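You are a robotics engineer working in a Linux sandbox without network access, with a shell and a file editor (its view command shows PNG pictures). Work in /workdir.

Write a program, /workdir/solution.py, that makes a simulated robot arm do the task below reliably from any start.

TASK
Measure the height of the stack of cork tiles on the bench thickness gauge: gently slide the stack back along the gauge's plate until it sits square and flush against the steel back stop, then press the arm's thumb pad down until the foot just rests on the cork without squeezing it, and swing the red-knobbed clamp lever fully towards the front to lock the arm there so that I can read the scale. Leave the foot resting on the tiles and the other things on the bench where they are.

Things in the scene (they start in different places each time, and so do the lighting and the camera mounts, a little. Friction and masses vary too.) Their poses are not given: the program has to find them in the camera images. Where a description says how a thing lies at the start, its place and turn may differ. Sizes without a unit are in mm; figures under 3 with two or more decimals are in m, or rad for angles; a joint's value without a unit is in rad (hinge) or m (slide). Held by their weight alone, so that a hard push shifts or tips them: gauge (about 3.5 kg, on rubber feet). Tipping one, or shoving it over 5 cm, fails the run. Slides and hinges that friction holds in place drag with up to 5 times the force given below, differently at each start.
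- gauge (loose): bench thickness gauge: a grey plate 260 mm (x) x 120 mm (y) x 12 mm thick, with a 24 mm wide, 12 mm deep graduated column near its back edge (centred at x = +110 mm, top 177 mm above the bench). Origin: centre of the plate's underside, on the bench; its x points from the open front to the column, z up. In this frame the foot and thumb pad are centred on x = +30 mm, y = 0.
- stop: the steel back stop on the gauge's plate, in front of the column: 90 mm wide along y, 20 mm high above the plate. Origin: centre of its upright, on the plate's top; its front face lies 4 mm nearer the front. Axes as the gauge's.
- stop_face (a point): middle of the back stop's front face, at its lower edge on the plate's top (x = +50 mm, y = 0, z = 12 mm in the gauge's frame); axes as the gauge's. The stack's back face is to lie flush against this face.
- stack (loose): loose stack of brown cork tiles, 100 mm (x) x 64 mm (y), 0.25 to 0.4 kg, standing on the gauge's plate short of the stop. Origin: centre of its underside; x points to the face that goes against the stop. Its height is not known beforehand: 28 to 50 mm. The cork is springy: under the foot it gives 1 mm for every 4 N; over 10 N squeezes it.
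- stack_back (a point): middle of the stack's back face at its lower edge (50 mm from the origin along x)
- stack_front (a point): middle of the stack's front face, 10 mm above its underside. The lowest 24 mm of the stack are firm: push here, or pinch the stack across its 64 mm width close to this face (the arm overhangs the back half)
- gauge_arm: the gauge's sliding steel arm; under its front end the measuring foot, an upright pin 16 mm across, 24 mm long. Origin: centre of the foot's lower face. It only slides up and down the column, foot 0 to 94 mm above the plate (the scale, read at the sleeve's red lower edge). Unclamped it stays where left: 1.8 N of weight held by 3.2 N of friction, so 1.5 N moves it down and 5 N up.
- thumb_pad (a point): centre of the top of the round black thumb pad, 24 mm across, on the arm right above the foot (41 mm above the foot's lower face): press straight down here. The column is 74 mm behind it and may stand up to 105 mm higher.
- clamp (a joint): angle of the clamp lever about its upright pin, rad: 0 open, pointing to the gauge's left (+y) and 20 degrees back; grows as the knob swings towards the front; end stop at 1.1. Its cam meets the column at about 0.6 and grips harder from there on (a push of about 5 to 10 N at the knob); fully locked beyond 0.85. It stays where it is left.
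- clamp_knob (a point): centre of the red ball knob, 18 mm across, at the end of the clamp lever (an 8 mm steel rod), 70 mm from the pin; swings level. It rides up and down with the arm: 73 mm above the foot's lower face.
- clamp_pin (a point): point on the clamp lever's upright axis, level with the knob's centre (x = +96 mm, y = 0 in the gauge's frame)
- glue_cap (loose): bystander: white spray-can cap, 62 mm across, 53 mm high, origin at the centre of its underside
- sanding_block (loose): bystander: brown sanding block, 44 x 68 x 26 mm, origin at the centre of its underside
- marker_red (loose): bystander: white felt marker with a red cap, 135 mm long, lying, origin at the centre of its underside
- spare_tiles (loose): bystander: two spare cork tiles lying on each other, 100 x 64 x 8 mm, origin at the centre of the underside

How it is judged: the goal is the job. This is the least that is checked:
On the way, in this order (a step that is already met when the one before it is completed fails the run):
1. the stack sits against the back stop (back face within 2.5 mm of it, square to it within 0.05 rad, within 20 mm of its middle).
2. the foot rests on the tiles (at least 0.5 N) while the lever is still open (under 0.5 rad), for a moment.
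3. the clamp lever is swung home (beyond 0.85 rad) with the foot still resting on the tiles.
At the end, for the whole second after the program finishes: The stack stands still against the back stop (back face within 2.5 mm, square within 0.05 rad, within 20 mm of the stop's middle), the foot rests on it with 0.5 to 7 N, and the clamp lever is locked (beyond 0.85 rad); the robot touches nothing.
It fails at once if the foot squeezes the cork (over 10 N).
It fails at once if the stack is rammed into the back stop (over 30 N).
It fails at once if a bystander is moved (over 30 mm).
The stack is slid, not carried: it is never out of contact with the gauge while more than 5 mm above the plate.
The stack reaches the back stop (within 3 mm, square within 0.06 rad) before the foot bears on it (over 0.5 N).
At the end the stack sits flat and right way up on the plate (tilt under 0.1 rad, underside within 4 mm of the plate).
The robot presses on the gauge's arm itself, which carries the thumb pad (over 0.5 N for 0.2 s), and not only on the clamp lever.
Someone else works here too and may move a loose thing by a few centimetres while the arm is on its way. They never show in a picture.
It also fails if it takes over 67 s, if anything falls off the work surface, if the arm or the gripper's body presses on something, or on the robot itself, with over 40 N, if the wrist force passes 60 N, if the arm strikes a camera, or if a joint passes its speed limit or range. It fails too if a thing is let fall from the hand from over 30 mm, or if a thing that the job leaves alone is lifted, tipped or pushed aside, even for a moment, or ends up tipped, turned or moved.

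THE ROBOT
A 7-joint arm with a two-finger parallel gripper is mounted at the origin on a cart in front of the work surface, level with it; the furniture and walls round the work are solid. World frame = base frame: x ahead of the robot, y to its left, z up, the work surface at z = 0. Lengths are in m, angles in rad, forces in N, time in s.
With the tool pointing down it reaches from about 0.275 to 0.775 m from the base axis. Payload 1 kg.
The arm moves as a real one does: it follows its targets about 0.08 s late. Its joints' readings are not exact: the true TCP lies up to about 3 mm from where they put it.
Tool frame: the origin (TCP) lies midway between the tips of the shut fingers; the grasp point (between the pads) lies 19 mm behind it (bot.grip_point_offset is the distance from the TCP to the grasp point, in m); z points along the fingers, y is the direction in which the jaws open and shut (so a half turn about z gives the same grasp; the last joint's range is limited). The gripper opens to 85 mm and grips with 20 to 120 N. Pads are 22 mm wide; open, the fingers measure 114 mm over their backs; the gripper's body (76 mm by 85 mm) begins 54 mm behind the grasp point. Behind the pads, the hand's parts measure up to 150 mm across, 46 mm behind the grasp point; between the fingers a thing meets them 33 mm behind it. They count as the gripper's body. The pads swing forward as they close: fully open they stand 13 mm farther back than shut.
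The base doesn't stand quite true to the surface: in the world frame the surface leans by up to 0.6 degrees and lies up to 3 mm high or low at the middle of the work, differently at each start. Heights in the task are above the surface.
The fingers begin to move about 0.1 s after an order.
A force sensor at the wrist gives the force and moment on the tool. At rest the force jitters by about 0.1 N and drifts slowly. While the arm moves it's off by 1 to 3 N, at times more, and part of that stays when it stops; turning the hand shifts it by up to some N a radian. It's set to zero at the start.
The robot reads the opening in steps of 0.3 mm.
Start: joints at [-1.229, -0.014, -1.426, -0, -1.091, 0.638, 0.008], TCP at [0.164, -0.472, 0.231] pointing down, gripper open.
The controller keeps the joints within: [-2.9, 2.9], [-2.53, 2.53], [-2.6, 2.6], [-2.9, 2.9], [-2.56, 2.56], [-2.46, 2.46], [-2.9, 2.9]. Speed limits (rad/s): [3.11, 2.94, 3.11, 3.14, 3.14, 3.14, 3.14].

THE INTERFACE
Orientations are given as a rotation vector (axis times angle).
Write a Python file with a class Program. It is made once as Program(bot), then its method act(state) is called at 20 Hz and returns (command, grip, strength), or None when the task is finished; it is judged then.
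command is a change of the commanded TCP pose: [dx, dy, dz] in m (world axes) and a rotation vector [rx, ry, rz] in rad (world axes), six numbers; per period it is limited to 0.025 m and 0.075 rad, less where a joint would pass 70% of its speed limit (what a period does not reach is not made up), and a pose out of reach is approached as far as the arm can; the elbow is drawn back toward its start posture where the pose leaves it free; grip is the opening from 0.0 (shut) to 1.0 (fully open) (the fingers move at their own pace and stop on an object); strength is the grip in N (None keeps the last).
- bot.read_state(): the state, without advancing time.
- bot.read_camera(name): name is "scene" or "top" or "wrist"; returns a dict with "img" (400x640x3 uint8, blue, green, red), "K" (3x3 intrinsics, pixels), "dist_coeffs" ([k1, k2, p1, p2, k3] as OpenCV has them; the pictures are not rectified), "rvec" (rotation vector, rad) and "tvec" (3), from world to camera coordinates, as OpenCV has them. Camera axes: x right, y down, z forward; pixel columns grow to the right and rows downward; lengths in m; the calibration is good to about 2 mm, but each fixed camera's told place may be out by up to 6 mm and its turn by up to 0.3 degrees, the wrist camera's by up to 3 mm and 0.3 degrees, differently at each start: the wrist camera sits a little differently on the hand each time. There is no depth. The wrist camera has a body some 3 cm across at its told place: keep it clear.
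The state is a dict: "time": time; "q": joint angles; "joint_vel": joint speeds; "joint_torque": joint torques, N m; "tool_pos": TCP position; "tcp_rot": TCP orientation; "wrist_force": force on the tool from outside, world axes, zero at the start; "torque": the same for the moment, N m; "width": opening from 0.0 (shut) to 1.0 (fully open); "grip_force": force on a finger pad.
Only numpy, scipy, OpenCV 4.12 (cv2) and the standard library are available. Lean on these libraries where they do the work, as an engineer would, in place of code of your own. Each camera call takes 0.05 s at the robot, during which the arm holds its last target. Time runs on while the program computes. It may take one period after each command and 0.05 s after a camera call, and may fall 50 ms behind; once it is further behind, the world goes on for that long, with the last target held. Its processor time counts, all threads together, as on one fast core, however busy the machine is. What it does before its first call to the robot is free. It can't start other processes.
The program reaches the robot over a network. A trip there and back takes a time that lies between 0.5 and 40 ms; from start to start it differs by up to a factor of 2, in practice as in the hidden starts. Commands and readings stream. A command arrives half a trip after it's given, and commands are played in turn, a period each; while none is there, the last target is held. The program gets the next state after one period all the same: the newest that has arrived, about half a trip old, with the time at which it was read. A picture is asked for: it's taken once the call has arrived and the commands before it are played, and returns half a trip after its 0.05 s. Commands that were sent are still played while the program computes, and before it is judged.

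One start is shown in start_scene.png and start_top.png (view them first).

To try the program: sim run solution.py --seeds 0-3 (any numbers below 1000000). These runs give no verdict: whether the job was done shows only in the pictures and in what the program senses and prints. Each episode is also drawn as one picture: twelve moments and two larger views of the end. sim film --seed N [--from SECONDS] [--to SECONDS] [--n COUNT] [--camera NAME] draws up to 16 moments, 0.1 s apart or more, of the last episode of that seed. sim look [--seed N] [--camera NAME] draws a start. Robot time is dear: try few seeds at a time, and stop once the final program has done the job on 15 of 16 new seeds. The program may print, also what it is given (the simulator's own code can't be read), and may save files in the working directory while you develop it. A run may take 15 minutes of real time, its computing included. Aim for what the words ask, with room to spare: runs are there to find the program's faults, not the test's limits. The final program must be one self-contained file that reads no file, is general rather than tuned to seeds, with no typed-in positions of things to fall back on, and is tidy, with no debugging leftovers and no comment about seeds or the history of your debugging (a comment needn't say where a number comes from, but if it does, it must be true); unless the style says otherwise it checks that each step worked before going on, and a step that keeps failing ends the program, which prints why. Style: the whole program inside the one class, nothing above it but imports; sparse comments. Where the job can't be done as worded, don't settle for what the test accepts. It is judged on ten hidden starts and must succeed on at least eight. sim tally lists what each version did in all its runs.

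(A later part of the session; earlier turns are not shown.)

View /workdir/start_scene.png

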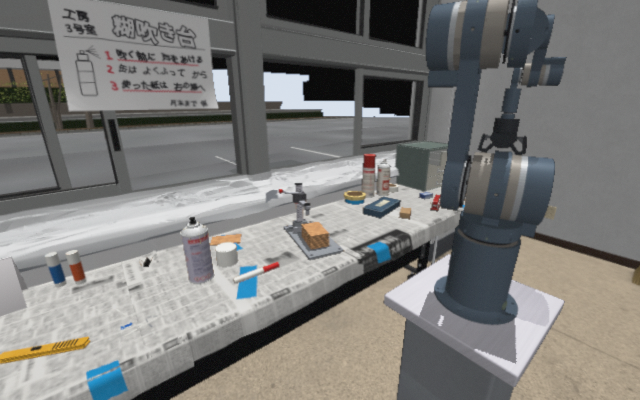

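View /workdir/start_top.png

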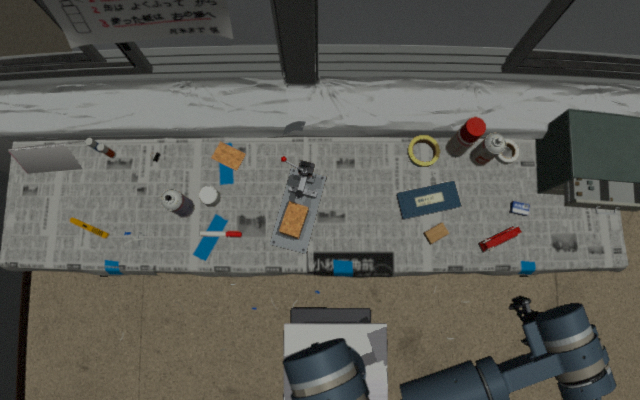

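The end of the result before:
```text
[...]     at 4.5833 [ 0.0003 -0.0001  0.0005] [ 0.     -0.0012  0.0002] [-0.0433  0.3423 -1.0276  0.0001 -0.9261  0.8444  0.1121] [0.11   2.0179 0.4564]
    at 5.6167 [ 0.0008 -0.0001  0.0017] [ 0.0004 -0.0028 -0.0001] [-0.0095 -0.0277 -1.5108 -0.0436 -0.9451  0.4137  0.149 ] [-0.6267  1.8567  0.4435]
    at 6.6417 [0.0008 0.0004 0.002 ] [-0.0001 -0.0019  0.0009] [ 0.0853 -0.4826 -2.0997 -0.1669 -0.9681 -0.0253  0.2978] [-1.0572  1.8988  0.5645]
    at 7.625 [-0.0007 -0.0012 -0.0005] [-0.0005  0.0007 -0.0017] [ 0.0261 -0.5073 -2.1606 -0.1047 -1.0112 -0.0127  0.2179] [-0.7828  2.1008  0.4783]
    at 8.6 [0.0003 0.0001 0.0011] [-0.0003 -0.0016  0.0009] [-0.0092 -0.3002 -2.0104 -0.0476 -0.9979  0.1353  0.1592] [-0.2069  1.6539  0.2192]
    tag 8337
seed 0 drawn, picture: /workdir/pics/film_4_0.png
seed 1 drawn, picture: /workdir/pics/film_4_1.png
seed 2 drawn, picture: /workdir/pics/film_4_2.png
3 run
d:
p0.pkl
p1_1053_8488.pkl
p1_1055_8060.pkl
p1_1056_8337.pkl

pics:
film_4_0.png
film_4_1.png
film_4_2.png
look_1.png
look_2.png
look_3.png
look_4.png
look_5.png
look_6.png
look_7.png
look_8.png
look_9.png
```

```bash
cd /workdir; cat > t1.py <<'E'
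import pickle,glob,cv2,numpy as np
for j,f in enumerate(sorted(glob.glob('d/p1_*'))):
    pics,log=pickle.load(open(f,'rb'))
    w=[c['img'] for n,c,s in pics if n=='wrist']
    cv2.imwrite(f'm{j}.png',np.vstack([np.hstack(w[0:2]),np.hstack(w[2:4]),np.hstack(w[4:6])]))
E
python3 t1.py
```

View /workdir/m0.png

View /workdir/m1.png

View /workdir/pics/film_4_2.png

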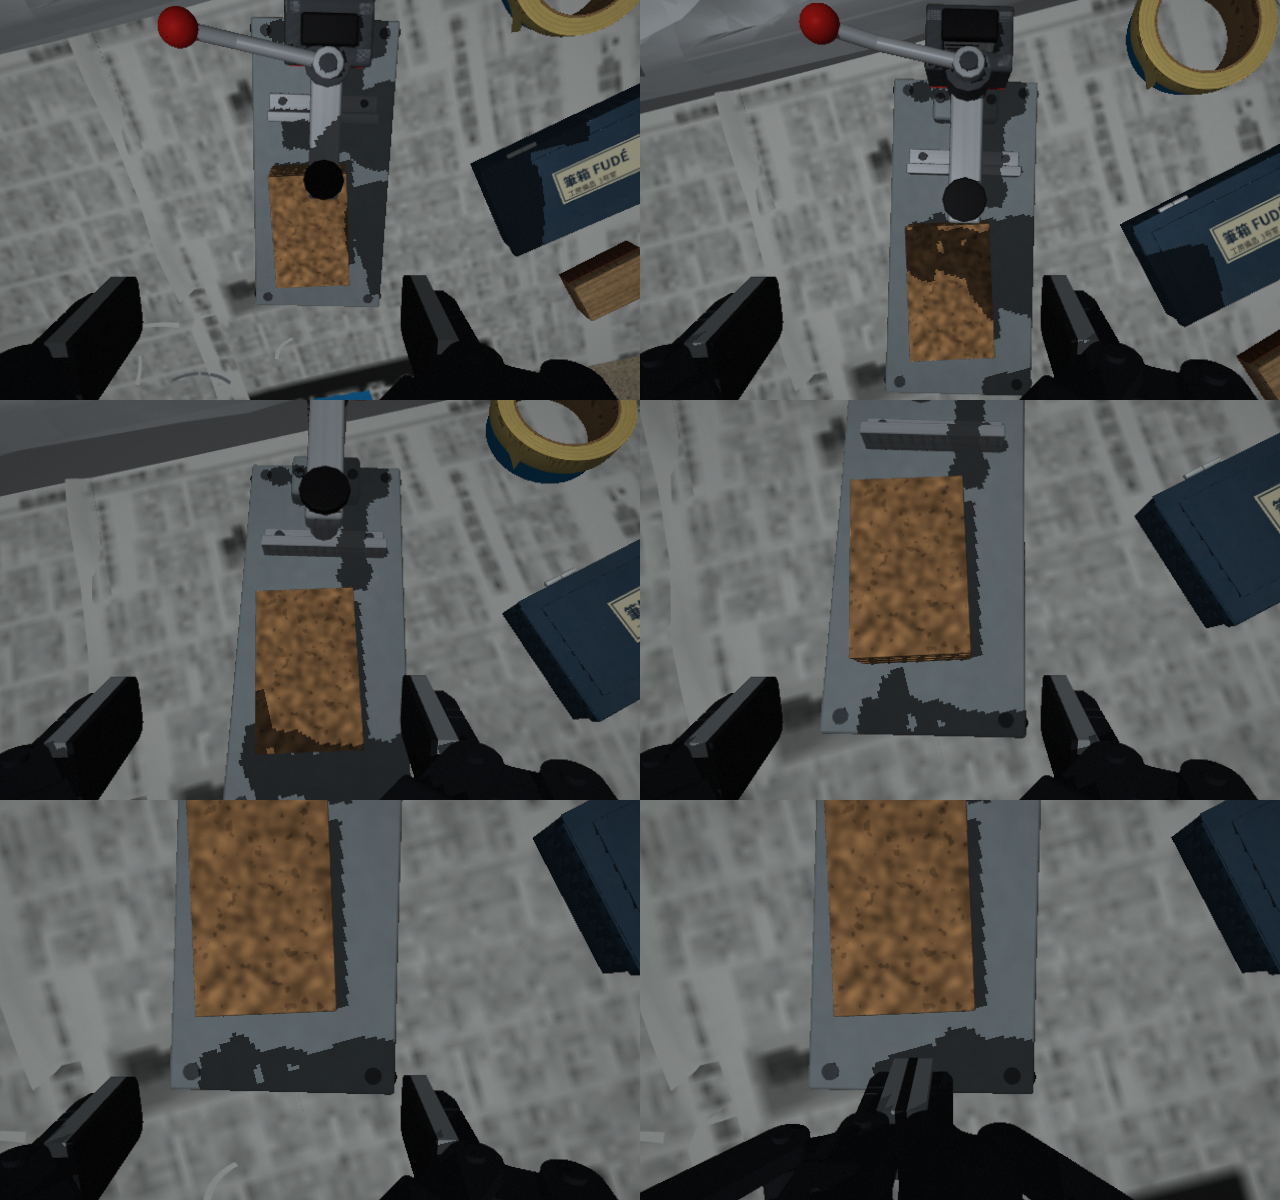

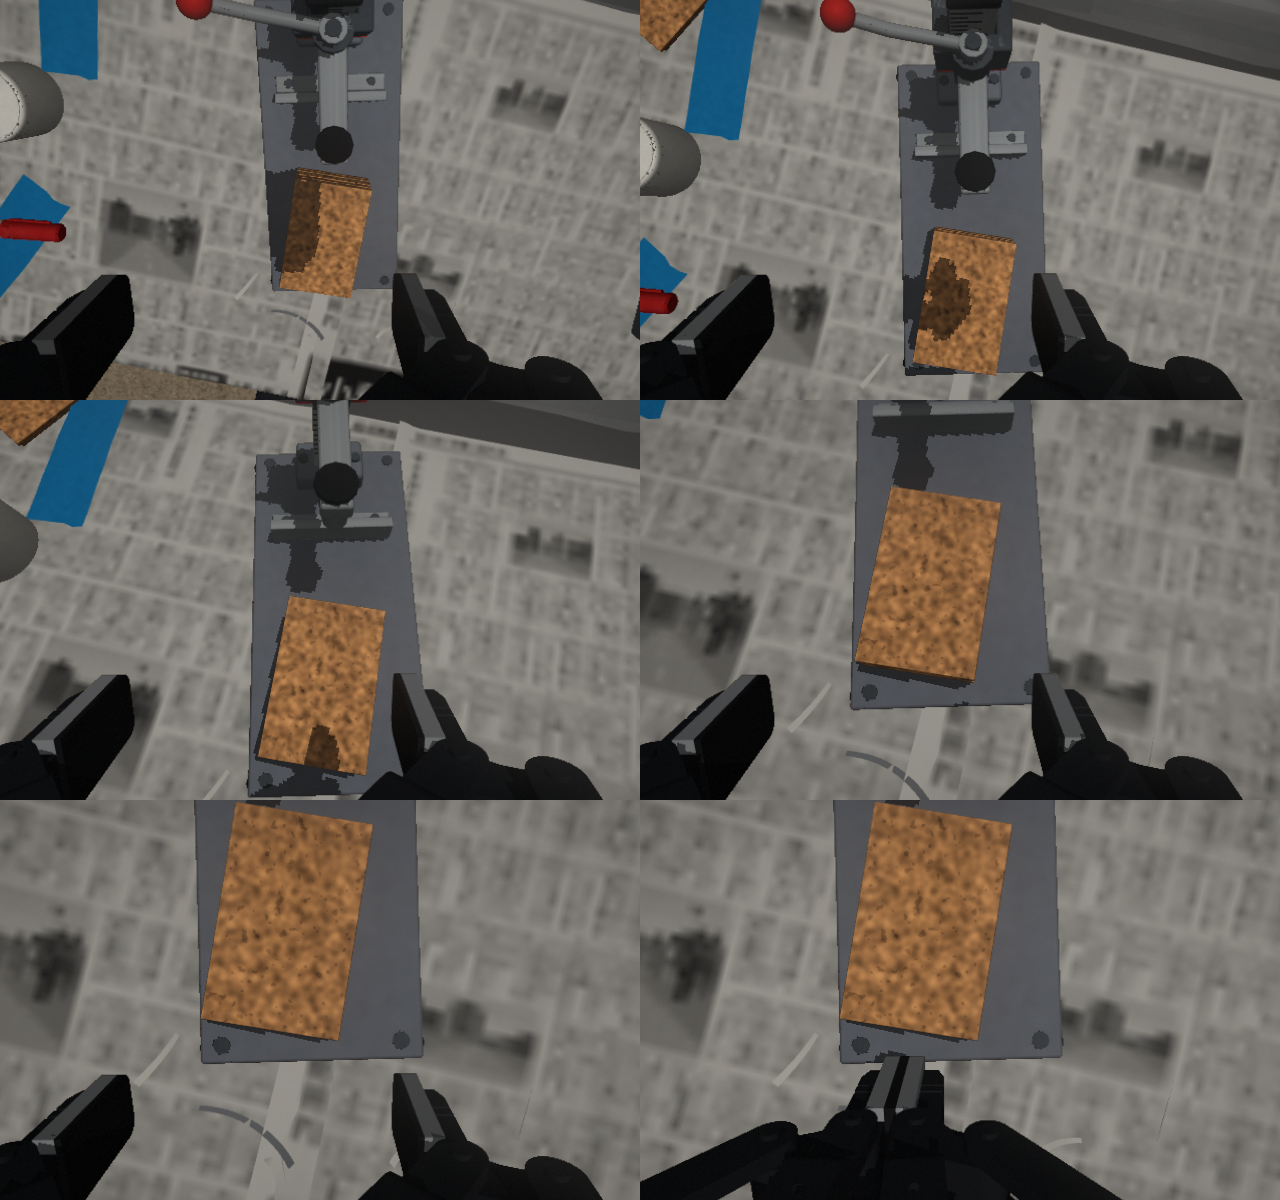

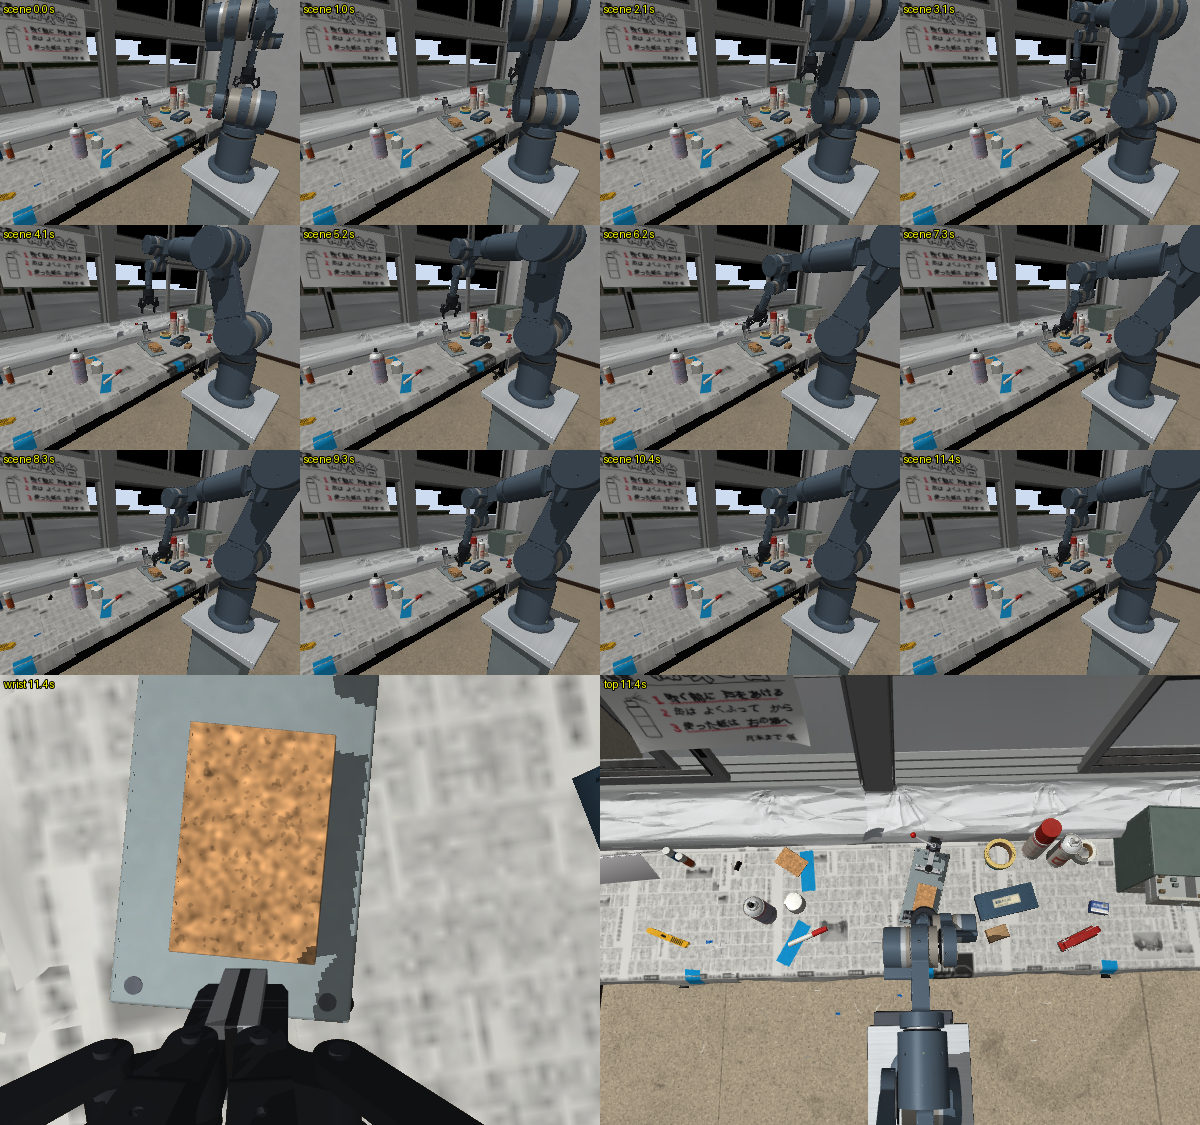

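```bash
cd /workdir; cat > plot.py <<'E'
import cv2,numpy as np
def plot(series,W=1200,H=260,title=''):
    im=np.full((H,W,3),255,np.uint8)
    xs=np.concatenate([s[0] for s in series]); ys=np.concatenate([s[1] for s in series])
    x0,x1,y0,y1=xs.min(),xs.max()+1e-9,ys.min(),ys.max()+1e-9
    f=lambda x,y:np.c_[50+(np.asarray(x)-x0)/(x1-x0)*(W-60),H-20-(np.asarray(y)-y0)/(y1-y0)*(H-35)].astype(np.int32)
    def ticks(a,b,n):
        s=10**np.floor(np.log10((b-a)/n)); s*=min([k for k in(1,2,5,10) if (b-a)/(s*k)<=n]); return np.arange(np.ceil(a/s)*s,b,s)
    for t in ticks(x0,x1,24):
        p=f([t,t],[y0,y1]); cv2.line(im,tuple(p[0]),tuple(p[1]),(225,225,225)); cv2.putText(im,f'{t:.4g}',(p[0][0]-10,H-4),0,.38,(0,0,0))
    for t in ticks(y0,y1,10):
        p=f([x0,x1],[t,t]); cv2.line(im,tuple(p[0]),tuple(p[1]),(225,225,225)); cv2.putText(im,f'{t:.3g}',(2,p[0][1]+4),0,.38,(0,0,0))
    for s,c in zip(series,[(0,0,220),(0,160,0),(220,0,0),(0,0,0),(200,0,200),(0,170,220),(150,150,0)]*3):
        cv2.polylines(im,[f(*s)],False,c,1,cv2.LINE_AA)
    cv2.putText(im,title,(60,12),0,.45,(0,0,0))
    return im
E
cat > t2.py <<'E'
import pickle,glob,cv2,numpy as np
from plot import plot
from scipy.spatial.transform import Rotation as R
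from scipy.optimize import least_squares
np.set_printoptions(precision=4,suppress=True)
o=[];Q=[];P=[]
for j,f in enumerate(sorted(glob.glob('d/p1_*'))):
    pics,log=pickle.load(open(f,'rb'))
    t=np.array([l[0]['time'] for l in log]); F=np.array([l[0]['wrist_force'] for l in log])
    o.append(plot([(t,F[:,k]) for k in range(3)]))
    Q+=[l[0]['q'] for l in log]; P+=[l[0]['tool_pos'] for l in log]
    for n,c,s in pics:
        if n=='wrist':
            Rt=R.from_rotvec(s['tcp_rot']).as_matrix();Rc=R.from_rotvec(np.ravel(c['rvec'])).as_matrix(); p=-Rc.T@np.ravel(c['tvec'])
            print(j,Rt.T@(p-s['tool_pos']),R.from_matrix(Rt.T@Rc.T).as_rotvec(),c['K'][[0,0,1],[0,2,2]],c['dist_coeffs'][0])
V=np.array([l[0]['joint_vel'] for l in log])
o.append(plot([(t,V[:,k]) for k in range(7)]))
cv2.imwrite('m.png',np.vstack(o))
Q=np.array(Q);P=np.array(P); m=abs(Q[:,3])<.003; Q=Q[m];P=P[m]
r=np.hypot(P[:,0],P[:,1])
a=Q[:,1]; b=a-Q[:,2]; c=b-Q[:,4]; d=c+Q[:,5]
A=np.c_[np.sin(a),np.sin(b),np.sin(c),np.sin(d),np.ones_like(a),0*a]; B=np.c_[np.cos(a),np.cos(b),np.cos(c),np.cos(d),0*a,np.ones_like(a)]
x,res,*_=np.linalg.lstsq(np.r_[A,B],np.r_[r,P[:,2]],rcond=None); print(x,res,len(r))
E
python3 t2.py
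```

View /workdir/m.png

```text
0 [ 0.073   0.0169 -0.1424] [-0.2291 -0.2281  1.5592] [437.1898 321.7381 194.3953] 0.035047720972411954
0 [ 0.073   0.0169 -0.1424] [-0.2293 -0.2281  1.5592] [437.1898 321.7381 194.3953] 0.035047720972411954
0 [ 0.073   0.017  -0.1424] [-0.2292 -0.228   1.5593] [437.1898 321.7381 194.3953] 0.035047720972411954
0 [ 0.0729  0.0169 -0.1424] [-0.2291 -0.2283  1.5593] [437.1898 321.7381 194.3953] 0.035047720972411954
0 [ 0.073   0.0169 -0.1424] [-0.2291 -0.2281  1.5592] [437.1898 321.7381 194.3953] 0.035047720972411954
0 [ 0.073   0.0169 -0.1424] [-0.2291 -0.2281  1.5592] [437.1898 321.7381 194.3953] 0.035047720972411954
1 [ 0.073   0.0169 -0.1424] [-0.2291 -0.2281  1.5592] [437.1898 321.7381 194.3953] 0.035047720972411954
1 [ 0.073   0.017  -0.1424] [-0.2292 -0.2281  1.5593] [437.1898 321.7381 194.3953] 0.035047720972411954
1 [ 0.073   0.0169 -0.1424] [-0.2291 -0.2281  1.5592] [437.1898 321.7381 194.3953] 0.035047720972411954
1 [ 0.073   0.0169 -0.1424] [-0.2291 -0.2281  1.5592] [437.1898 321.7381 194.3953] 0.035047720972411954
1 [ 0.073   0.0169 -0.1424] [-0.2292 -0.228   1.5592] [437.1898 321.7381 194.3953] 0.035047720972411954
1 [ 0.073   0.0169 -0.1425] [-0.2291 -0.228   1.5592] [437.1898 321.7381 194.3953] 0.035047720972411954
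2 [ 0.073   0.0169 -0.1424] [-0.2291 -0.2281  1.5592] [437.1898 321.7381 194.3953] 0.035047720972411954
2 [ 0.0729  0.017  -0.1423] [-0.2293 -0.2281  1.5592] [437.1898 321.7381 194.3953] 0.035047720972411954
2 [ 0.073   0.017  -0.1424] [-0.2292 -0.228   1.5592] [437.1898 321.7381 194.3953] 0.035047720972411954
2 [ 0.073   0.0169 -0.1424] [-0.2292 -0.2281  1.5592] [437.1898 321.7381 194.3953] 0.035047720972411954
2 [ 0.073   0.017  -0.1424] [-0.2291 -0.228   1.5594] [437.1898 321.7381 194.3953] 0.035047720972411954
2 [ 0.073   0.0169 -0.1424] [-0.2292 -0.2281  1.5592] [437.1898 321.7381 194.3953] 0.035047720972411954
[0.292  0.4312 0.1314 0.3124 0.0001 0.289 ] [0.] 306
```

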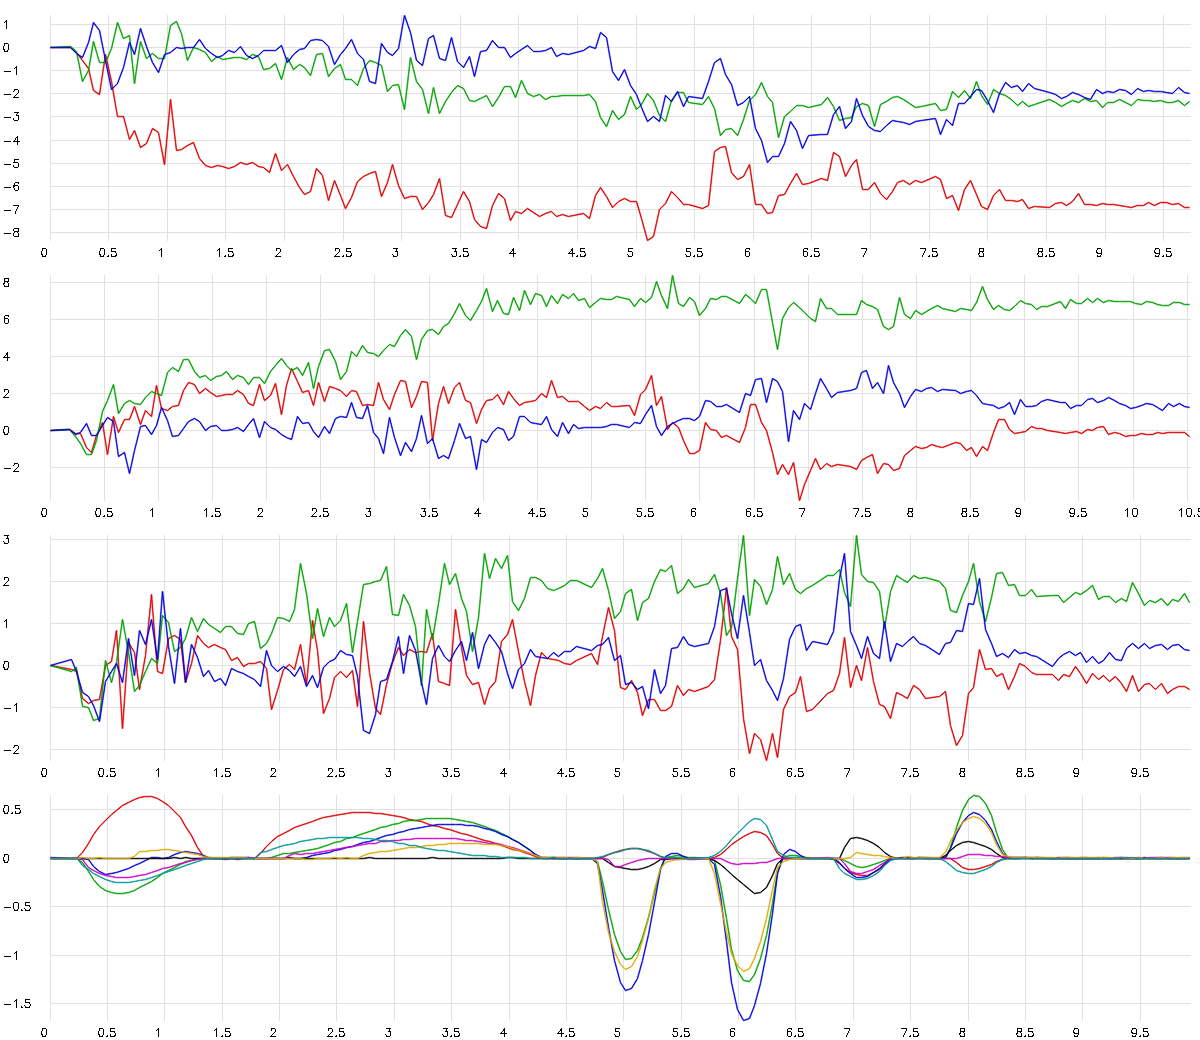

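```bash
cd /workdir; cat > solution.py <<'E'
import cv2
import numpy as np
from scipy.optimize import least_squares
from scipy.spatial.transform import Rotation


class Program:
    """Seats the cork stack on the gauge, lowers the foot onto it and locks the clamp.

    self.gauge is [x, y, z, yaw, foot height, lever angle], origin under the plate's centre.
    self.stack is [x, y, z, yaw], origin at the centre of its top face.
    """

    class Failed(Exception):
        pass

    DT = 0.05
    PLATE_TOP, STOP_X, STOP_TOP = 0.012, 0.050, 0.032
    PAD_X, PAD_ABOVE_FOOT, PAD_RADIUS = 0.030, 0.041, 0.012
    PIN_X, LEVER, KNOB_ABOVE_FOOT, KNOB_RADIUS = 0.096, 0.070, 0.073, 0.009
    LEVER_ZERO, LEVER_END = np.radians(70), 1.1
    STACK_LENGTH, STACK_WIDTH = 0.100, 0.064
    JAW_SPAN = 0.085
    TILT = 0.4  # leans the hand back, which keeps the wrist camera clear of the gauge's arm
    CORK_STIFFNESS, FOOT_FORCE = 4000.0, 2.8

    def __init__(self, bot):
        self.bot = bot
        self.state = bot.read_state()
        self.pos = np.array(self.state["tool_pos"])
        self.rot = Rotation.from_rotvec(self.state["tcp_rot"])
        self.grip, self.strength = 1.0, 30.0
        self.gauge = self.stack = None
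        self.steps = self.run()

    def act(self, state):
        self.state = state
        command = next(self.steps, None)
        return None if command is None else (command, self.grip, self.strength)

    # ---- the job

    def run(self):
        try:
            self.find_from_above()
            yield from self.travel()
            yield from self.seat_stack()
            yield from self.lower_foot()
            yield from self.lock_clamp()
            print("Done: stack seated, foot resting on it, clamp locked.")
        except self.Failed as error:
            print("Stopped:", error)
            yield from self.move(np.r_[self.pos[:2], max(self.pos[2], 0.22)], speed=0.1)

    def travel(self):
        goal, rot = self.survey_pose()
        bearing = (np.arctan2(goal[1], goal[0]) + np.arctan2(self.pos[1], self.pos[0])) / 2
        radius = (np.hypot(*goal[:2]) + np.hypot(*self.pos[:2])) / 2
        via = np.array([radius * np.cos(bearing), radius * np.sin(bearing), goal[2]])
        yield from self.move(goal, rot, speed=0.3, via=via)

    def seat_stack(self):
        surveyed = False
        for _ in range(4):
            if not surveyed:
                yield from self.survey()
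            surveyed = yield from self.inspect()
            if not surveyed:
                continue
            gap, side, skew = self.seating()
            print(f"Stack: gap {gap * 1e3:.1f} mm, off centre {side * 1e3:.1f} mm, skew {skew:.3f} rad")
            if abs(gap) < 0.002 and abs(side) < 0.010 and abs(skew) < 0.025:
                return
            yield from self.slide_stack()
        raise self.Failed("the stack could not be seated against the stop")

    def slide_stack(self):
        height = self.stack[2] - self.gauge[2] - self.PLATE_TOP
        if self.gauge[4] < height:
            raise self.Failed("the foot is too low for the stack to pass under it")
        pinch_x = 0.017 - self.STACK_LENGTH / 2
        pinch_z = max(0.006, height - 0.041)
        pinch = self.place(self.stack, [pinch_x, 0, pinch_z - height])
        yield from self.move(pinch + [0, 0, height + 0.005], self.hand(self.stack[3], self.TILT))
        if not (yield from self.move(pinch, speed=0.05, max_force=8)):
            print("The fingers met something on the way down.")
            return
        yield from self.set_grip(0.6)
        if abs(self.state["width"] * self.JAW_SPAN - self.STACK_WIDTH) < 0.005:
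            seat_x = self.STOP_X - self.STACK_LENGTH / 2 + pinch_x
            near = self.place(self.gauge, [seat_x - 0.006, 0, self.PLATE_TOP + pinch_z])
            via = self.place(self.gauge, [(self.local(pinch)[0] + seat_x - 0.006) / 2, 0, self.PLATE_TOP + pinch_z])
            rot = self.hand(self.gauge[3], self.TILT)
            if (yield from self.move(near, rot, speed=0.03, turn=0.15, via=via, max_force=14)):
                yield from self.push_home(seat_x)
        else:
            print("The pinch missed the stack.")
        yield from self.set_grip(1.0)
        yield from self.move(self.pos + [0, 0, height + 0.01], speed=0.1, settle=0)

    def push_home(self, seat_x):
        ahead = np.array([np.cos(self.gauge[3]), np.sin(self.gauge[3]), 0])
        forces = []
        while self.local(self.pos)[0] < seat_x + 0.008:
            yield self.command(self.pos + ahead * 0.003 * self.DT)
            forces.append(-self.state["wrist_force"] @ ahead)
            if len(forces) > 10 and forces[-1] > np.median(forces) + 5:
                break
        yield from self.wait(0.2)
        self.stack[:2] = self.place(self.gauge, [self.STOP_X - self.STACK_LENGTH / 2, 0, 0])[:2]
        self.stack[3] = self.gauge[3]

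    def lower_foot(self):
        self.grip = 0.0
        pad = self.place(self.gauge, [self.PAD_X, 0, self.PLATE_TOP + self.gauge[4] + self.PAD_ABOVE_FOOT])
        rest_z = self.stack[2] + self.PAD_ABOVE_FOOT
        yield from self.move(np.r_[self.pos[:2], pad[2] + 0.025], settle=0)
        yield from self.move(pad + [0, 0, 0.012], self.hand(self.gauge[3]), via=pad + [0, 0, 0.035])
        if not (yield from self.move(np.r_[pad[:2], rest_z + 0.008], speed=0.015, max_force=25, settle=0)):
            raise self.Failed("the gauge's arm does not slide down")
        forces = []
        while self.pos[2] > rest_z - 0.007:
            yield self.command(self.pos - [0, 0, 0.0015 * self.DT])
            forces.append(self.state["wrist_force"][2])
            if len(forces) > 25 and np.mean(forces[-2:]) > np.median(forces[10:]) + 2:
                break
        yield from self.wait(0.5)
        print("contact", self.state["tool_pos"][2] - rest_z, self.state["wrist_force"][2] - np.median(forces[10:]))
        self.gauge[4] = self.state["tool_pos"][2] - self.gauge[2] - self.PLATE_TOP - self.PAD_ABOVE_FOOT
        yield from self.move(self.pos + [0, 0, 0.005], speed=0.01, settle=0)

    def lock_clamp(self):
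        opening = 0.040
        slack = opening / 2 - self.KNOB_RADIUS

        def pose(angle):
            """The hand straddles the knob, with the trailing pad against it."""
            heading = self.gauge[3] + self.LEVER_ZERO + angle
            along = np.array([-np.sin(heading), np.cos(heading), 0])
            knob = self.place(self.gauge, self.knob_centre(self.gauge[4], angle))
            return knob + slack * along - [0, 0, 0.014], self.hand(heading - np.pi), along

        angle = self.gauge[5] - slack / self.LEVER
        start, rot, along = pose(angle)
        top = self.gauge[2] + 0.200
        self.grip = opening / self.JAW_SPAN
        yield from self.move(np.r_[self.pos[:2], top], settle=0)
        yield from self.move(np.r_[start[:2], top], rot)
        self.look("wrist")
        yield from self.move(start, speed=0.06, max_force=6)
        forces = []
        while angle < self.LEVER_END + 0.15:
            angle += (0.3 if angle < self.LEVER_END - 0.12 else 0.06) * self.DT
            pos, rot, along = pose(angle)
            yield self.command(pos, rot)
            forces.append(-self.state["wrist_force"] @ along)
            if forces[-1] > forces[0] + 22:
                break
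            if angle > self.LEVER_END - 0.09 and forces[-1] > np.median(forces[-12:]) + 4:
                break
        print("lever", angle, forces[-1] - forces[0])
        yield from self.wait(0.2)
        yield from self.move(self.pos - along * slack, speed=0.03, settle=0)
        yield from self.move(np.r_[self.pos[:2], top], speed=0.1)
        self.look("wrist")
        self.gauge[5] = angle
        self.grip = 1.0
        yield from self.survey()

    # ---- geometry

    @staticmethod
    def place(pose, points):
        c, s = np.cos(pose[3]), np.sin(pose[3])
        return np.asarray(points) @ np.array([[c, s, 0], [-s, c, 0], [0, 0, 1]]) + pose[:3]

    def local(self, point):
        return Rotation.from_euler("z", -self.gauge[3]).apply(point - self.gauge[:3])

    @staticmethod
    def hand(yaw, tilt=0.0):
        return Rotation.from_euler("xyz", [np.pi, -tilt, yaw])

    def knob_centre(self, foot, lever):
        heading = self.LEVER_ZERO + lever
        return np.array([self.PIN_X + self.LEVER * np.cos(heading), self.LEVER * np.sin(heading),
                         self.PLATE_TOP + foot + self.KNOB_ABOVE_FOOT])

    def seating(self):
        back = self.local(self.place(self.stack, [self.STACK_LENGTH / 2, 0, 0]))
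        return self.STOP_X - back[0], back[1], self.stack[3] - self.gauge[3]

    def survey_pose(self):
        return self.place(self.gauge, [-0.020, 0.010, 0.320]), self.hand(self.gauge[3], self.TILT)

    # ---- motion

    def command(self, pos, rot=None):
        rot = self.rot if rot is None else rot
        step = np.r_[pos - self.pos, (rot * self.rot.inv()).as_rotvec()]
        self.pos, self.rot = np.array(pos), rot
        return step

    def wait(self, seconds):
        for _ in range(round(seconds / self.DT)):
            yield np.zeros(6)

    def move(self, goal, rot=None, speed=0.2, turn=0.8, via=None, max_force=25, settle=0.3):
        """Eases to a pose, bending towards via. Returns False if a force stopped it."""
        start, start_rot, bias = self.pos, self.rot, self.state["wrist_force"]
        via = (start + goal) / 2 if via is None else via
        spin = np.zeros(3) if rot is None else (rot * start_rot.inv()).as_rotvec()
        length = np.linalg.norm(via - start) + np.linalg.norm(goal - via)
        count = int(max(length / speed, np.linalg.norm(spin) / turn, 0.4) * 1.2 / self.DT) + 1
        for t in np.linspace(0, 1, count + 1)[1:]:
            s = t * t * (3 - 2 * t)
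            pos = (1 - s) ** 2 * start + 2 * s * (1 - s) * via + s * s * goal
            yield self.command(pos, Rotation.from_rotvec(s * spin) * start_rot)
            if np.linalg.norm(self.state["wrist_force"] - bias) > max_force:
                yield self.command(self.state["tool_pos"])
                return False
        yield from self.wait(settle)
        return True

    def set_grip(self, opening):
        self.grip = opening
        yield from self.wait(0.3)
        for _ in range(10):
            before = self.state["width"]
            yield from self.wait(0.15)
            if abs(self.state["width"] - before) < 0.005:
                break

    # ---- vision

    def look(self, name):
        return self.rectify(self.bot.read_camera(name))

    @staticmethod
    def rectify(shot):
        rot = Rotation.from_rotvec(np.ravel(shot["rvec"])).as_matrix()
        img = cv2.undistort(shot["img"], shot["K"], np.asarray(shot["dist_coeffs"]))
        return {"img": img, "KR": shot["K"] @ rot, "eye": -rot.T @ np.ravel(shot["tvec"]), "focal": shot["K"][0, 0]}

    @staticmethod
    def project(view, points):
        p = (points - view["eye"]) @ view["KR"].T
        return p[..., :2] / p[..., 2:]

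    @staticmethod
    def unproject(view, pixels, z):
        pixels = np.asarray(pixels, float)
        rays = np.concatenate([pixels, np.ones_like(pixels[..., :1])], -1) @ np.linalg.inv(view["KR"]).T
        return view["eye"] + rays * (z - view["eye"][2]) / rays[..., 2:]

    @staticmethod
    def sample(image, pixels):
        return cv2.remap(image, pixels.astype(np.float32), None, cv2.INTER_LINEAR, borderMode=cv2.BORDER_REPLICATE)

    def patches(self, view, colour, z):
        """(centre, length, width, heading, fill) of each red or cork patch, taken to lie at height z."""
        hsv = cv2.cvtColor(view["img"], cv2.COLOR_BGR2HSV)
        if colour == "red":
            mask = cv2.inRange(hsv, (0, 130, 25), (5, 255, 255)) | cv2.inRange(hsv, (172, 130, 25), (180, 255, 255))
        else:
            mask = cv2.inRange(hsv, (7, 95, 18), (21, 255, 255))
        found = []
        for contour in cv2.findContours(mask, cv2.RETR_EXTERNAL, cv2.CHAIN_APPROX_NONE)[0]:
            if cv2.contourArea(contour) < 6:
                continue
            outline = self.unproject(view, contour[:, 0], z)[:, :2].astype(np.float32)
            centre, (a, b), degrees = cv2.minAreaRect(outline)
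            heading = (np.radians(degrees + 90 * (b > a)) + np.pi / 2) % np.pi - np.pi / 2
            pixel = (view["eye"][2] - z) / view["focal"]
            found.append((np.r_[centre, z], max(a, b) + pixel, min(a, b) + pixel, heading,
                          cv2.contourArea(outline) / (a * b)))
        return found

    def knobs(self, view, foot):
        z = self.knob_centre(foot, 0)[2]
        return [centre for centre, length, width, _, fill in self.patches(view, "red", z)
                if 0.010 < width and length < 0.028 and fill > 0.5]

    def stacks(self, view):
        return [np.r_[centre, heading] for centre, length, width, heading, fill in self.patches(view, "cork", 0.050)
                if 0.080 < length < 0.130 and 0.050 < width < 0.090 and fill > 0.65]

    def find_from_above(self):
        """The stack is the cork patch that has the knob beyond it and to its left."""
        view = self.look("top")
        foot = 0.075
        knob_at = self.knob_centre(foot, 0)
        expected = knob_at[:2] + [0.060, 0]
        pairs = []
        for stack in self.stacks(view):
            for knob in self.knobs(view, foot):
                offset = (knob - stack[:3])[:2]
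                yaw = np.arctan2(offset[1], offset[0]) - np.arctan2(expected[1], expected[0])
                misfit = abs(np.linalg.norm(offset) - np.linalg.norm(expected)) + 0.1 * abs(yaw - stack[3])
                if misfit < 0.09 and abs(yaw) < 0.9:
                    gauge = np.r_[knob - self.place([0, 0, 0, yaw], knob_at), yaw, foot, 0]
                    gauge, score = self.search_gauge(view, knob, gauge)
                    pairs.append((score, gauge))
        if not pairs:
            raise self.Failed("the top camera does not show the gauge with the stack on it")
        self.gauge = max(pairs, key=lambda pair: pair[0])[1]

    def survey(self):
        """Finds the gauge and the stack afresh in one wrist picture."""
        for _ in range(2):
            yield from self.move(*self.survey_pose())
            if self.read_survey(self.look("wrist")):
                return
        raise self.Failed("the wrist camera does not show the gauge with the stack on it")

    def read_survey(self, view):
        found = [self.search_gauge(view, knob, self.gauge) for knob in self.knobs(view, self.gauge[4])]
        if not found:
            return False
        gauge = max(found, key=lambda pair: pair[1])[0]
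        gauge, support = self.fit_gauge(view, gauge, [0.02, 0.02, 0.003, 0.1, 0.02, 0.2])
        self.support = support
        if support < 0.45:
            return False
        self.gauge = gauge
        stack = self.fit_stack(view)
        if stack is not None:
            self.stack = stack
        return stack is not None

    def inspect(self):
        """Measures both from close up. Returns False if they are not where they were thought to be."""
        spot = self.place(self.stack, [-0.012, 0, 0])
        spot = self.place(self.gauge, [min(self.local(spot)[0], -0.035), self.local(spot)[1], 0.125])
        yield from self.move(spot, self.hand(self.stack[3], self.TILT))
        return self.read_inspection(self.look("wrist"))

    def read_inspection(self, view):
        stack = self.fit_stack(view)
        if stack is None or np.linalg.norm(stack[:2] - self.stack[:2]) > 0.008:
            return False
        gauge, support = self.fit_gauge(view, self.gauge, [0.003, 0.003, 0.003, 0.02, 0.003, 0.001])
        self.support = support
        if support < 0.4:
            return False
        self.stack, self.gauge = stack, gauge
        return True

    @staticmethod
    def segments(corners, spacing):
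        """Short pieces along a polyline, as an array of point pairs."""
        pieces = []
        for a, b in zip(corners[:-1], corners[1:]):
            count = max(2, int(np.linalg.norm(np.subtract(b, a)) / spacing))
            t = (np.arange(count)[:, None] + [0.4, 0.6]) / count
            pieces.append(a + t[..., None] * np.subtract(b, a))
        return np.concatenate(pieces)

    @staticmethod
    def ring(radius, axis):
        u = np.cross(axis, [0, 1, 0])
        u, v = u / np.linalg.norm(u), np.cross(axis, u) / np.linalg.norm(np.cross(axis, u))
        t = np.linspace(0, 2 * np.pi, 20, endpoint=False)[:, None, None] + [[-0.02], [0.02]]
        return radius * (np.cos(t) * u + np.sin(t) * v)

    def fixed_edges(self):
        """The plate's and the stop's upper edges, less the parts that the arm hides."""
        plate = [(0.13, 0.03), (0.13, 0.06), (-0.13, 0.06), (-0.13, -0.06), (0.13, -0.06), (0.13, -0.03)]
        stop = [(self.STOP_X, 0.018), (self.STOP_X, 0.045), (self.STOP_X + 0.008, 0.045), (self.STOP_X + 0.008, 0.018)]
        edges = [self.segments([(x, y, self.PLATE_TOP) for x, y in plate], 0.006)]
        edges += [self.segments([(x, side * y, self.STOP_TOP) for x, y in stop], 0.003) for side in (1, -1)]
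        return np.concatenate(edges)

    def pad_edges(self, foot):
        return self.ring(self.PAD_RADIUS, [0, 0, 1]) + [self.PAD_X, 0, self.PLATE_TOP + foot + self.PAD_ABOVE_FOOT]

    @staticmethod
    def log_image(view):
        return np.log(cv2.GaussianBlur(view["img"].astype(np.float32), (0, 0), 0.6) + 25)

    def normals(self, view, edges):
        ends = self.project(view, edges)
        along = ends[..., 1, :] - ends[..., 0, :]
        return ends.mean(-2), along[..., ::-1] * [1, -1] / np.linalg.norm(along, axis=-1, keepdims=True)

    def search_gauge(self, view, knob, guess):
        """Turns the gauge's outline about the knob until it lies on the picture's edges."""
        image, fixed = self.log_image(view), self.fixed_edges()[::2]
        slope_x, slope_y = (cv2.Sobel(image, -1, *d, scale=1 / 8) for d in ((1, 0), (0, 1)))
        pixel = self.project(view, knob)
        poses, edges = [], []
        for foot in np.arange(0.028, 0.095, 0.006):
            for lever in guess[5] + np.arange(-1, 3) * 0.05:
                knob_at = self.knob_centre(foot, lever)
                seen = self.unproject(view, pixel, knob_at[2])
                outline = np.concatenate([fixed, self.pad_edges(foot)])
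                for yaw in guess[3] + np.arange(-0.3, 0.3, 0.015):
                    pose = np.r_[seen - self.place([0, 0, 0, yaw], knob_at), yaw, foot, lever]
                    poses.append(pose)
                    edges.append(self.place(pose, outline))
        pixels, normals = self.normals(view, np.array(edges))
        slope = self.sample(slope_x, pixels) * normals[..., :1] + self.sample(slope_y, pixels) * normals[..., 1:]
        scores = np.minimum(np.linalg.norm(slope, axis=-1), 0.12).mean(1)
        return poses[scores.argmax()], scores.max()

    def fit_edges(self, view, image, model, guess, spread, reaches):
        """Fits a model to the strongest edges near its outline; also gives the share that matches."""
        params, (rows, columns) = guess, image.shape[:2]
        for reach in reaches:
            pixels, normals = self.normals(view, model(params))
            seen = ((pixels > reach + 3) & (pixels < np.subtract([columns, rows], reach + 4))).all(1)
            if seen.sum() < 30:
                return params, 0.0
            pixels, normals = pixels[seen], normals[seen]
            offsets = np.arange(-reach, reach + 0.1, 0.25)
            probes = pixels[:, None] + offsets[:, None] * normals[:, None]
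            step = self.sample(image, probes + 0.75 * normals[:, None]) - self.sample(image, probes - 0.75 * normals[:, None])
            contrast = np.linalg.norm(np.atleast_3d(step), axis=-1)
            targets = probes[np.arange(len(probes)), contrast.argmax(1)]
            clear = contrast.max(1) > 0.08

            def errors(p):
                return ((self.project(view, model(p)[seen].mean(1)) - targets) * normals).sum(1)

            params = least_squares(lambda p: np.r_[errors(p)[clear], (p - guess) / spread], params,
                                   loss="cauchy", f_scale=max(0.5, reach / 5), x_scale=spread, max_nfev=12).x
        return params, np.mean(clear & (abs(errors(params)) < 1))

    def fit_gauge(self, view, guess, spread):
        fixed = self.fixed_edges()
        ball = self.ring(self.KNOB_RADIUS, view["eye"] - self.place(guess, self.knob_centre(*guess[4:])))

        def model(gauge):
            body = self.place(gauge, np.concatenate([fixed, self.pad_edges(gauge[4])]))
            return np.concatenate([body, ball + self.place(gauge, self.knob_centre(*gauge[4:]))])

        return self.fit_edges(view, self.log_image(view), model, guess, np.array(spread), (7, 4, 2.5))

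    def fit_stack(self, view):
        on_plate = [s for s in self.stacks(view) if (abs(self.local(s[:3])[:2]) < [0.13, 0.06]).all()]
        if not on_plate:
            return None
        corners = np.array([(1, 1, 0), (-1, 1, 0), (-1, -1, 0), (1, -1, 0), (1, 1, 0)])
        outline = self.segments(corners * [self.STACK_LENGTH / 2, self.STACK_WIDTH / 2, 0], 0.003)
        blue, _, red = cv2.split(self.log_image(view))
        stack, support = self.fit_edges(view, red - blue, lambda s: self.place(s, outline), on_plate[0],
                                        np.array([0.02, 0.02, 0.02, 0.2]), (12, 6, 2.5))
        self.stack_support = support
        return stack if support > 0.5 else None
E
cat > t3.py <<'E'
import pickle,glob,cv2,numpy as np,time
from solution import Program
np.set_printoptions(precision=4,suppress=True,linewidth=150)
def draw(P,v):
    im=cv2.resize(v['img'],None,fx=2,fy=2,interpolation=cv2.INTER_CUBIC); im=cv2.convertScaleAbs(im,alpha=1.4)
    g=P.gauge
    e=np.concatenate([P.place(g,np.concatenate([P.fixed_edges(),P.pad_edges(g[4])])),P.ring(.009,v['eye']-P.place(g,P.knob_centre(*g[4:])))+P.place(g,P.knob_centre(*g[4:]))]).mean(1)
    if P.stack is not None:
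        c=np.array([(1, 1, 0), (-1, 1, 0), (-1, -1, 0), (1, -1, 0), (1, 1, 0)])*[.05,.032,0]
        e=np.r_[e,P.place(P.stack,P.segments(c,.005)).mean(1)]
    for u in P.project(v,e): cv2.circle(im,tuple(np.clip((u*2+.5)*8,-1e5,1e5).astype(int)),9,(0,255,0),-1,shift=3)
    return im[:,320:920]
if __name__=='__main__':
  rows=[]
  for j,f in enumerate(sorted(glob.glob('d/p1_*'))):
    pics,log=pickle.load(open(f,'rb'))
    P=Program.__new__(Program); P.stack=None
    P.look=lambda n:P.rectify(pics[0][1])
    t=time.time(); P.find_from_above(); print('top',P.gauge,time.time()-t)
    W=[P.rectify(c) for n,c,s in pics if n=='wrist']
    t=time.time(); print(P.read_survey(W[1]),P.gauge,P.stack,P.support,P.stack_support,time.time()-t); a=draw(P,W[1])
    for k in (2,3):
        t=time.time(); print(P.read_inspection(W[k]),P.gauge,P.stack,P.support,P.stack_support,time.time()-t,P.seating())
        if k==2: b=draw(P,W[2])
    rows.append(np.vstack([a,b]))
  cv2.imwrite('m.png',np.hstack(rows))
E
python3 t3.py
```

View /workdir/m.png

```text
top [ 0.5848 -0.0665  0.     -0.2845  0.088   0.1   ] 0.3041815757751465
True [ 0.5805 -0.0661  0.0027 -0.284   0.0879  0.1509] [ 0.544  -0.0469  0.0475 -0.2155] 0.8429319371727748 0.8055555555555556 0.3943510055541992
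True [ 0.5812 -0.0661  0.0014 -0.2844  0.0883  0.1509] [ 0.5473 -0.0476  0.0489 -0.2149] 0.7483443708609272 1.0 0.08118009567260742 (np.float64(0.03782897873362691), np.float64(0.011658956790814556), np.float64(0.0695242202086814))
True [ 0.5811 -0.0657  0.0019 -0.284   0.0883  0.1509] [ 0.5481 -0.0471  0.0496 -0.2146] 0.8244274809160306 0.8981481481481481 0.09646105766296387 (np.float64(0.037026394997975956), np.float64(0.01214271148127229), np.float64(0.06943693397903003))
top [0.5735 0.1262 0.     0.2738 0.064  0.1   ] 0.20690488815307617
True [0.575  0.1209 0.0002 0.2751 0.0719 0.1396] [0.5111 0.1117 0.0461 0.088 ] 0.7936507936507936 0.8148148148148148 0.48978519439697266
True [ 0.5754  0.1214 -0.0013  0.2751  0.0709  0.1396] [0.514  0.1128 0.0469 0.0869] 0.7529411764705882 1.0 0.08906698226928711 (np.float64(0.062237942998355514), np.float64(-0.0009095123008091938), np.float64(-0.18815409465006197))
True [ 0.5751  0.1216 -0.0009  0.2734  0.0709  0.1396] [0.513  0.1135 0.047  0.0858] 0.911504424778761 0.7962962962962963 0.07465434074401855 (np.float64(0.06290544075457033), np.float64(-0.0003298280563983295), np.float64(-0.1875988767056258))
top [ 0.5919 -0.0345  0.     -0.2608  0.094   0.1   ] 0.26534485816955566
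True [ 0.5901 -0.0375 -0.0026 -0.243   0.0838  0.1135] [ 0.5386 -0.0332  0.038  -0.2508] 0.8469945355191257 0.8055555555555556 0.3081967830657959
True [ 0.591  -0.0373 -0.0032 -0.2446  0.0819  0.1135] [ 0.5419 -0.0333  0.0381 -0.2508] 0.92 1.0 0.0814507007598877 (np.float64(0.048700347598122036), np.float64(-0.008337574264751886), np.float64(-0.006185432073057384))
True [ 0.5911 -0.0371 -0.0032 -0.2448  0.0819  0.1135] [ 0.542  -0.0328  0.0397 -0.2508] 0.8507462686567164 1.0 0.08872675895690918 (np.float64(0.04869505875423384), np.float64(-0.008024402630789221), np.float64(-0.005961868038305201))
```

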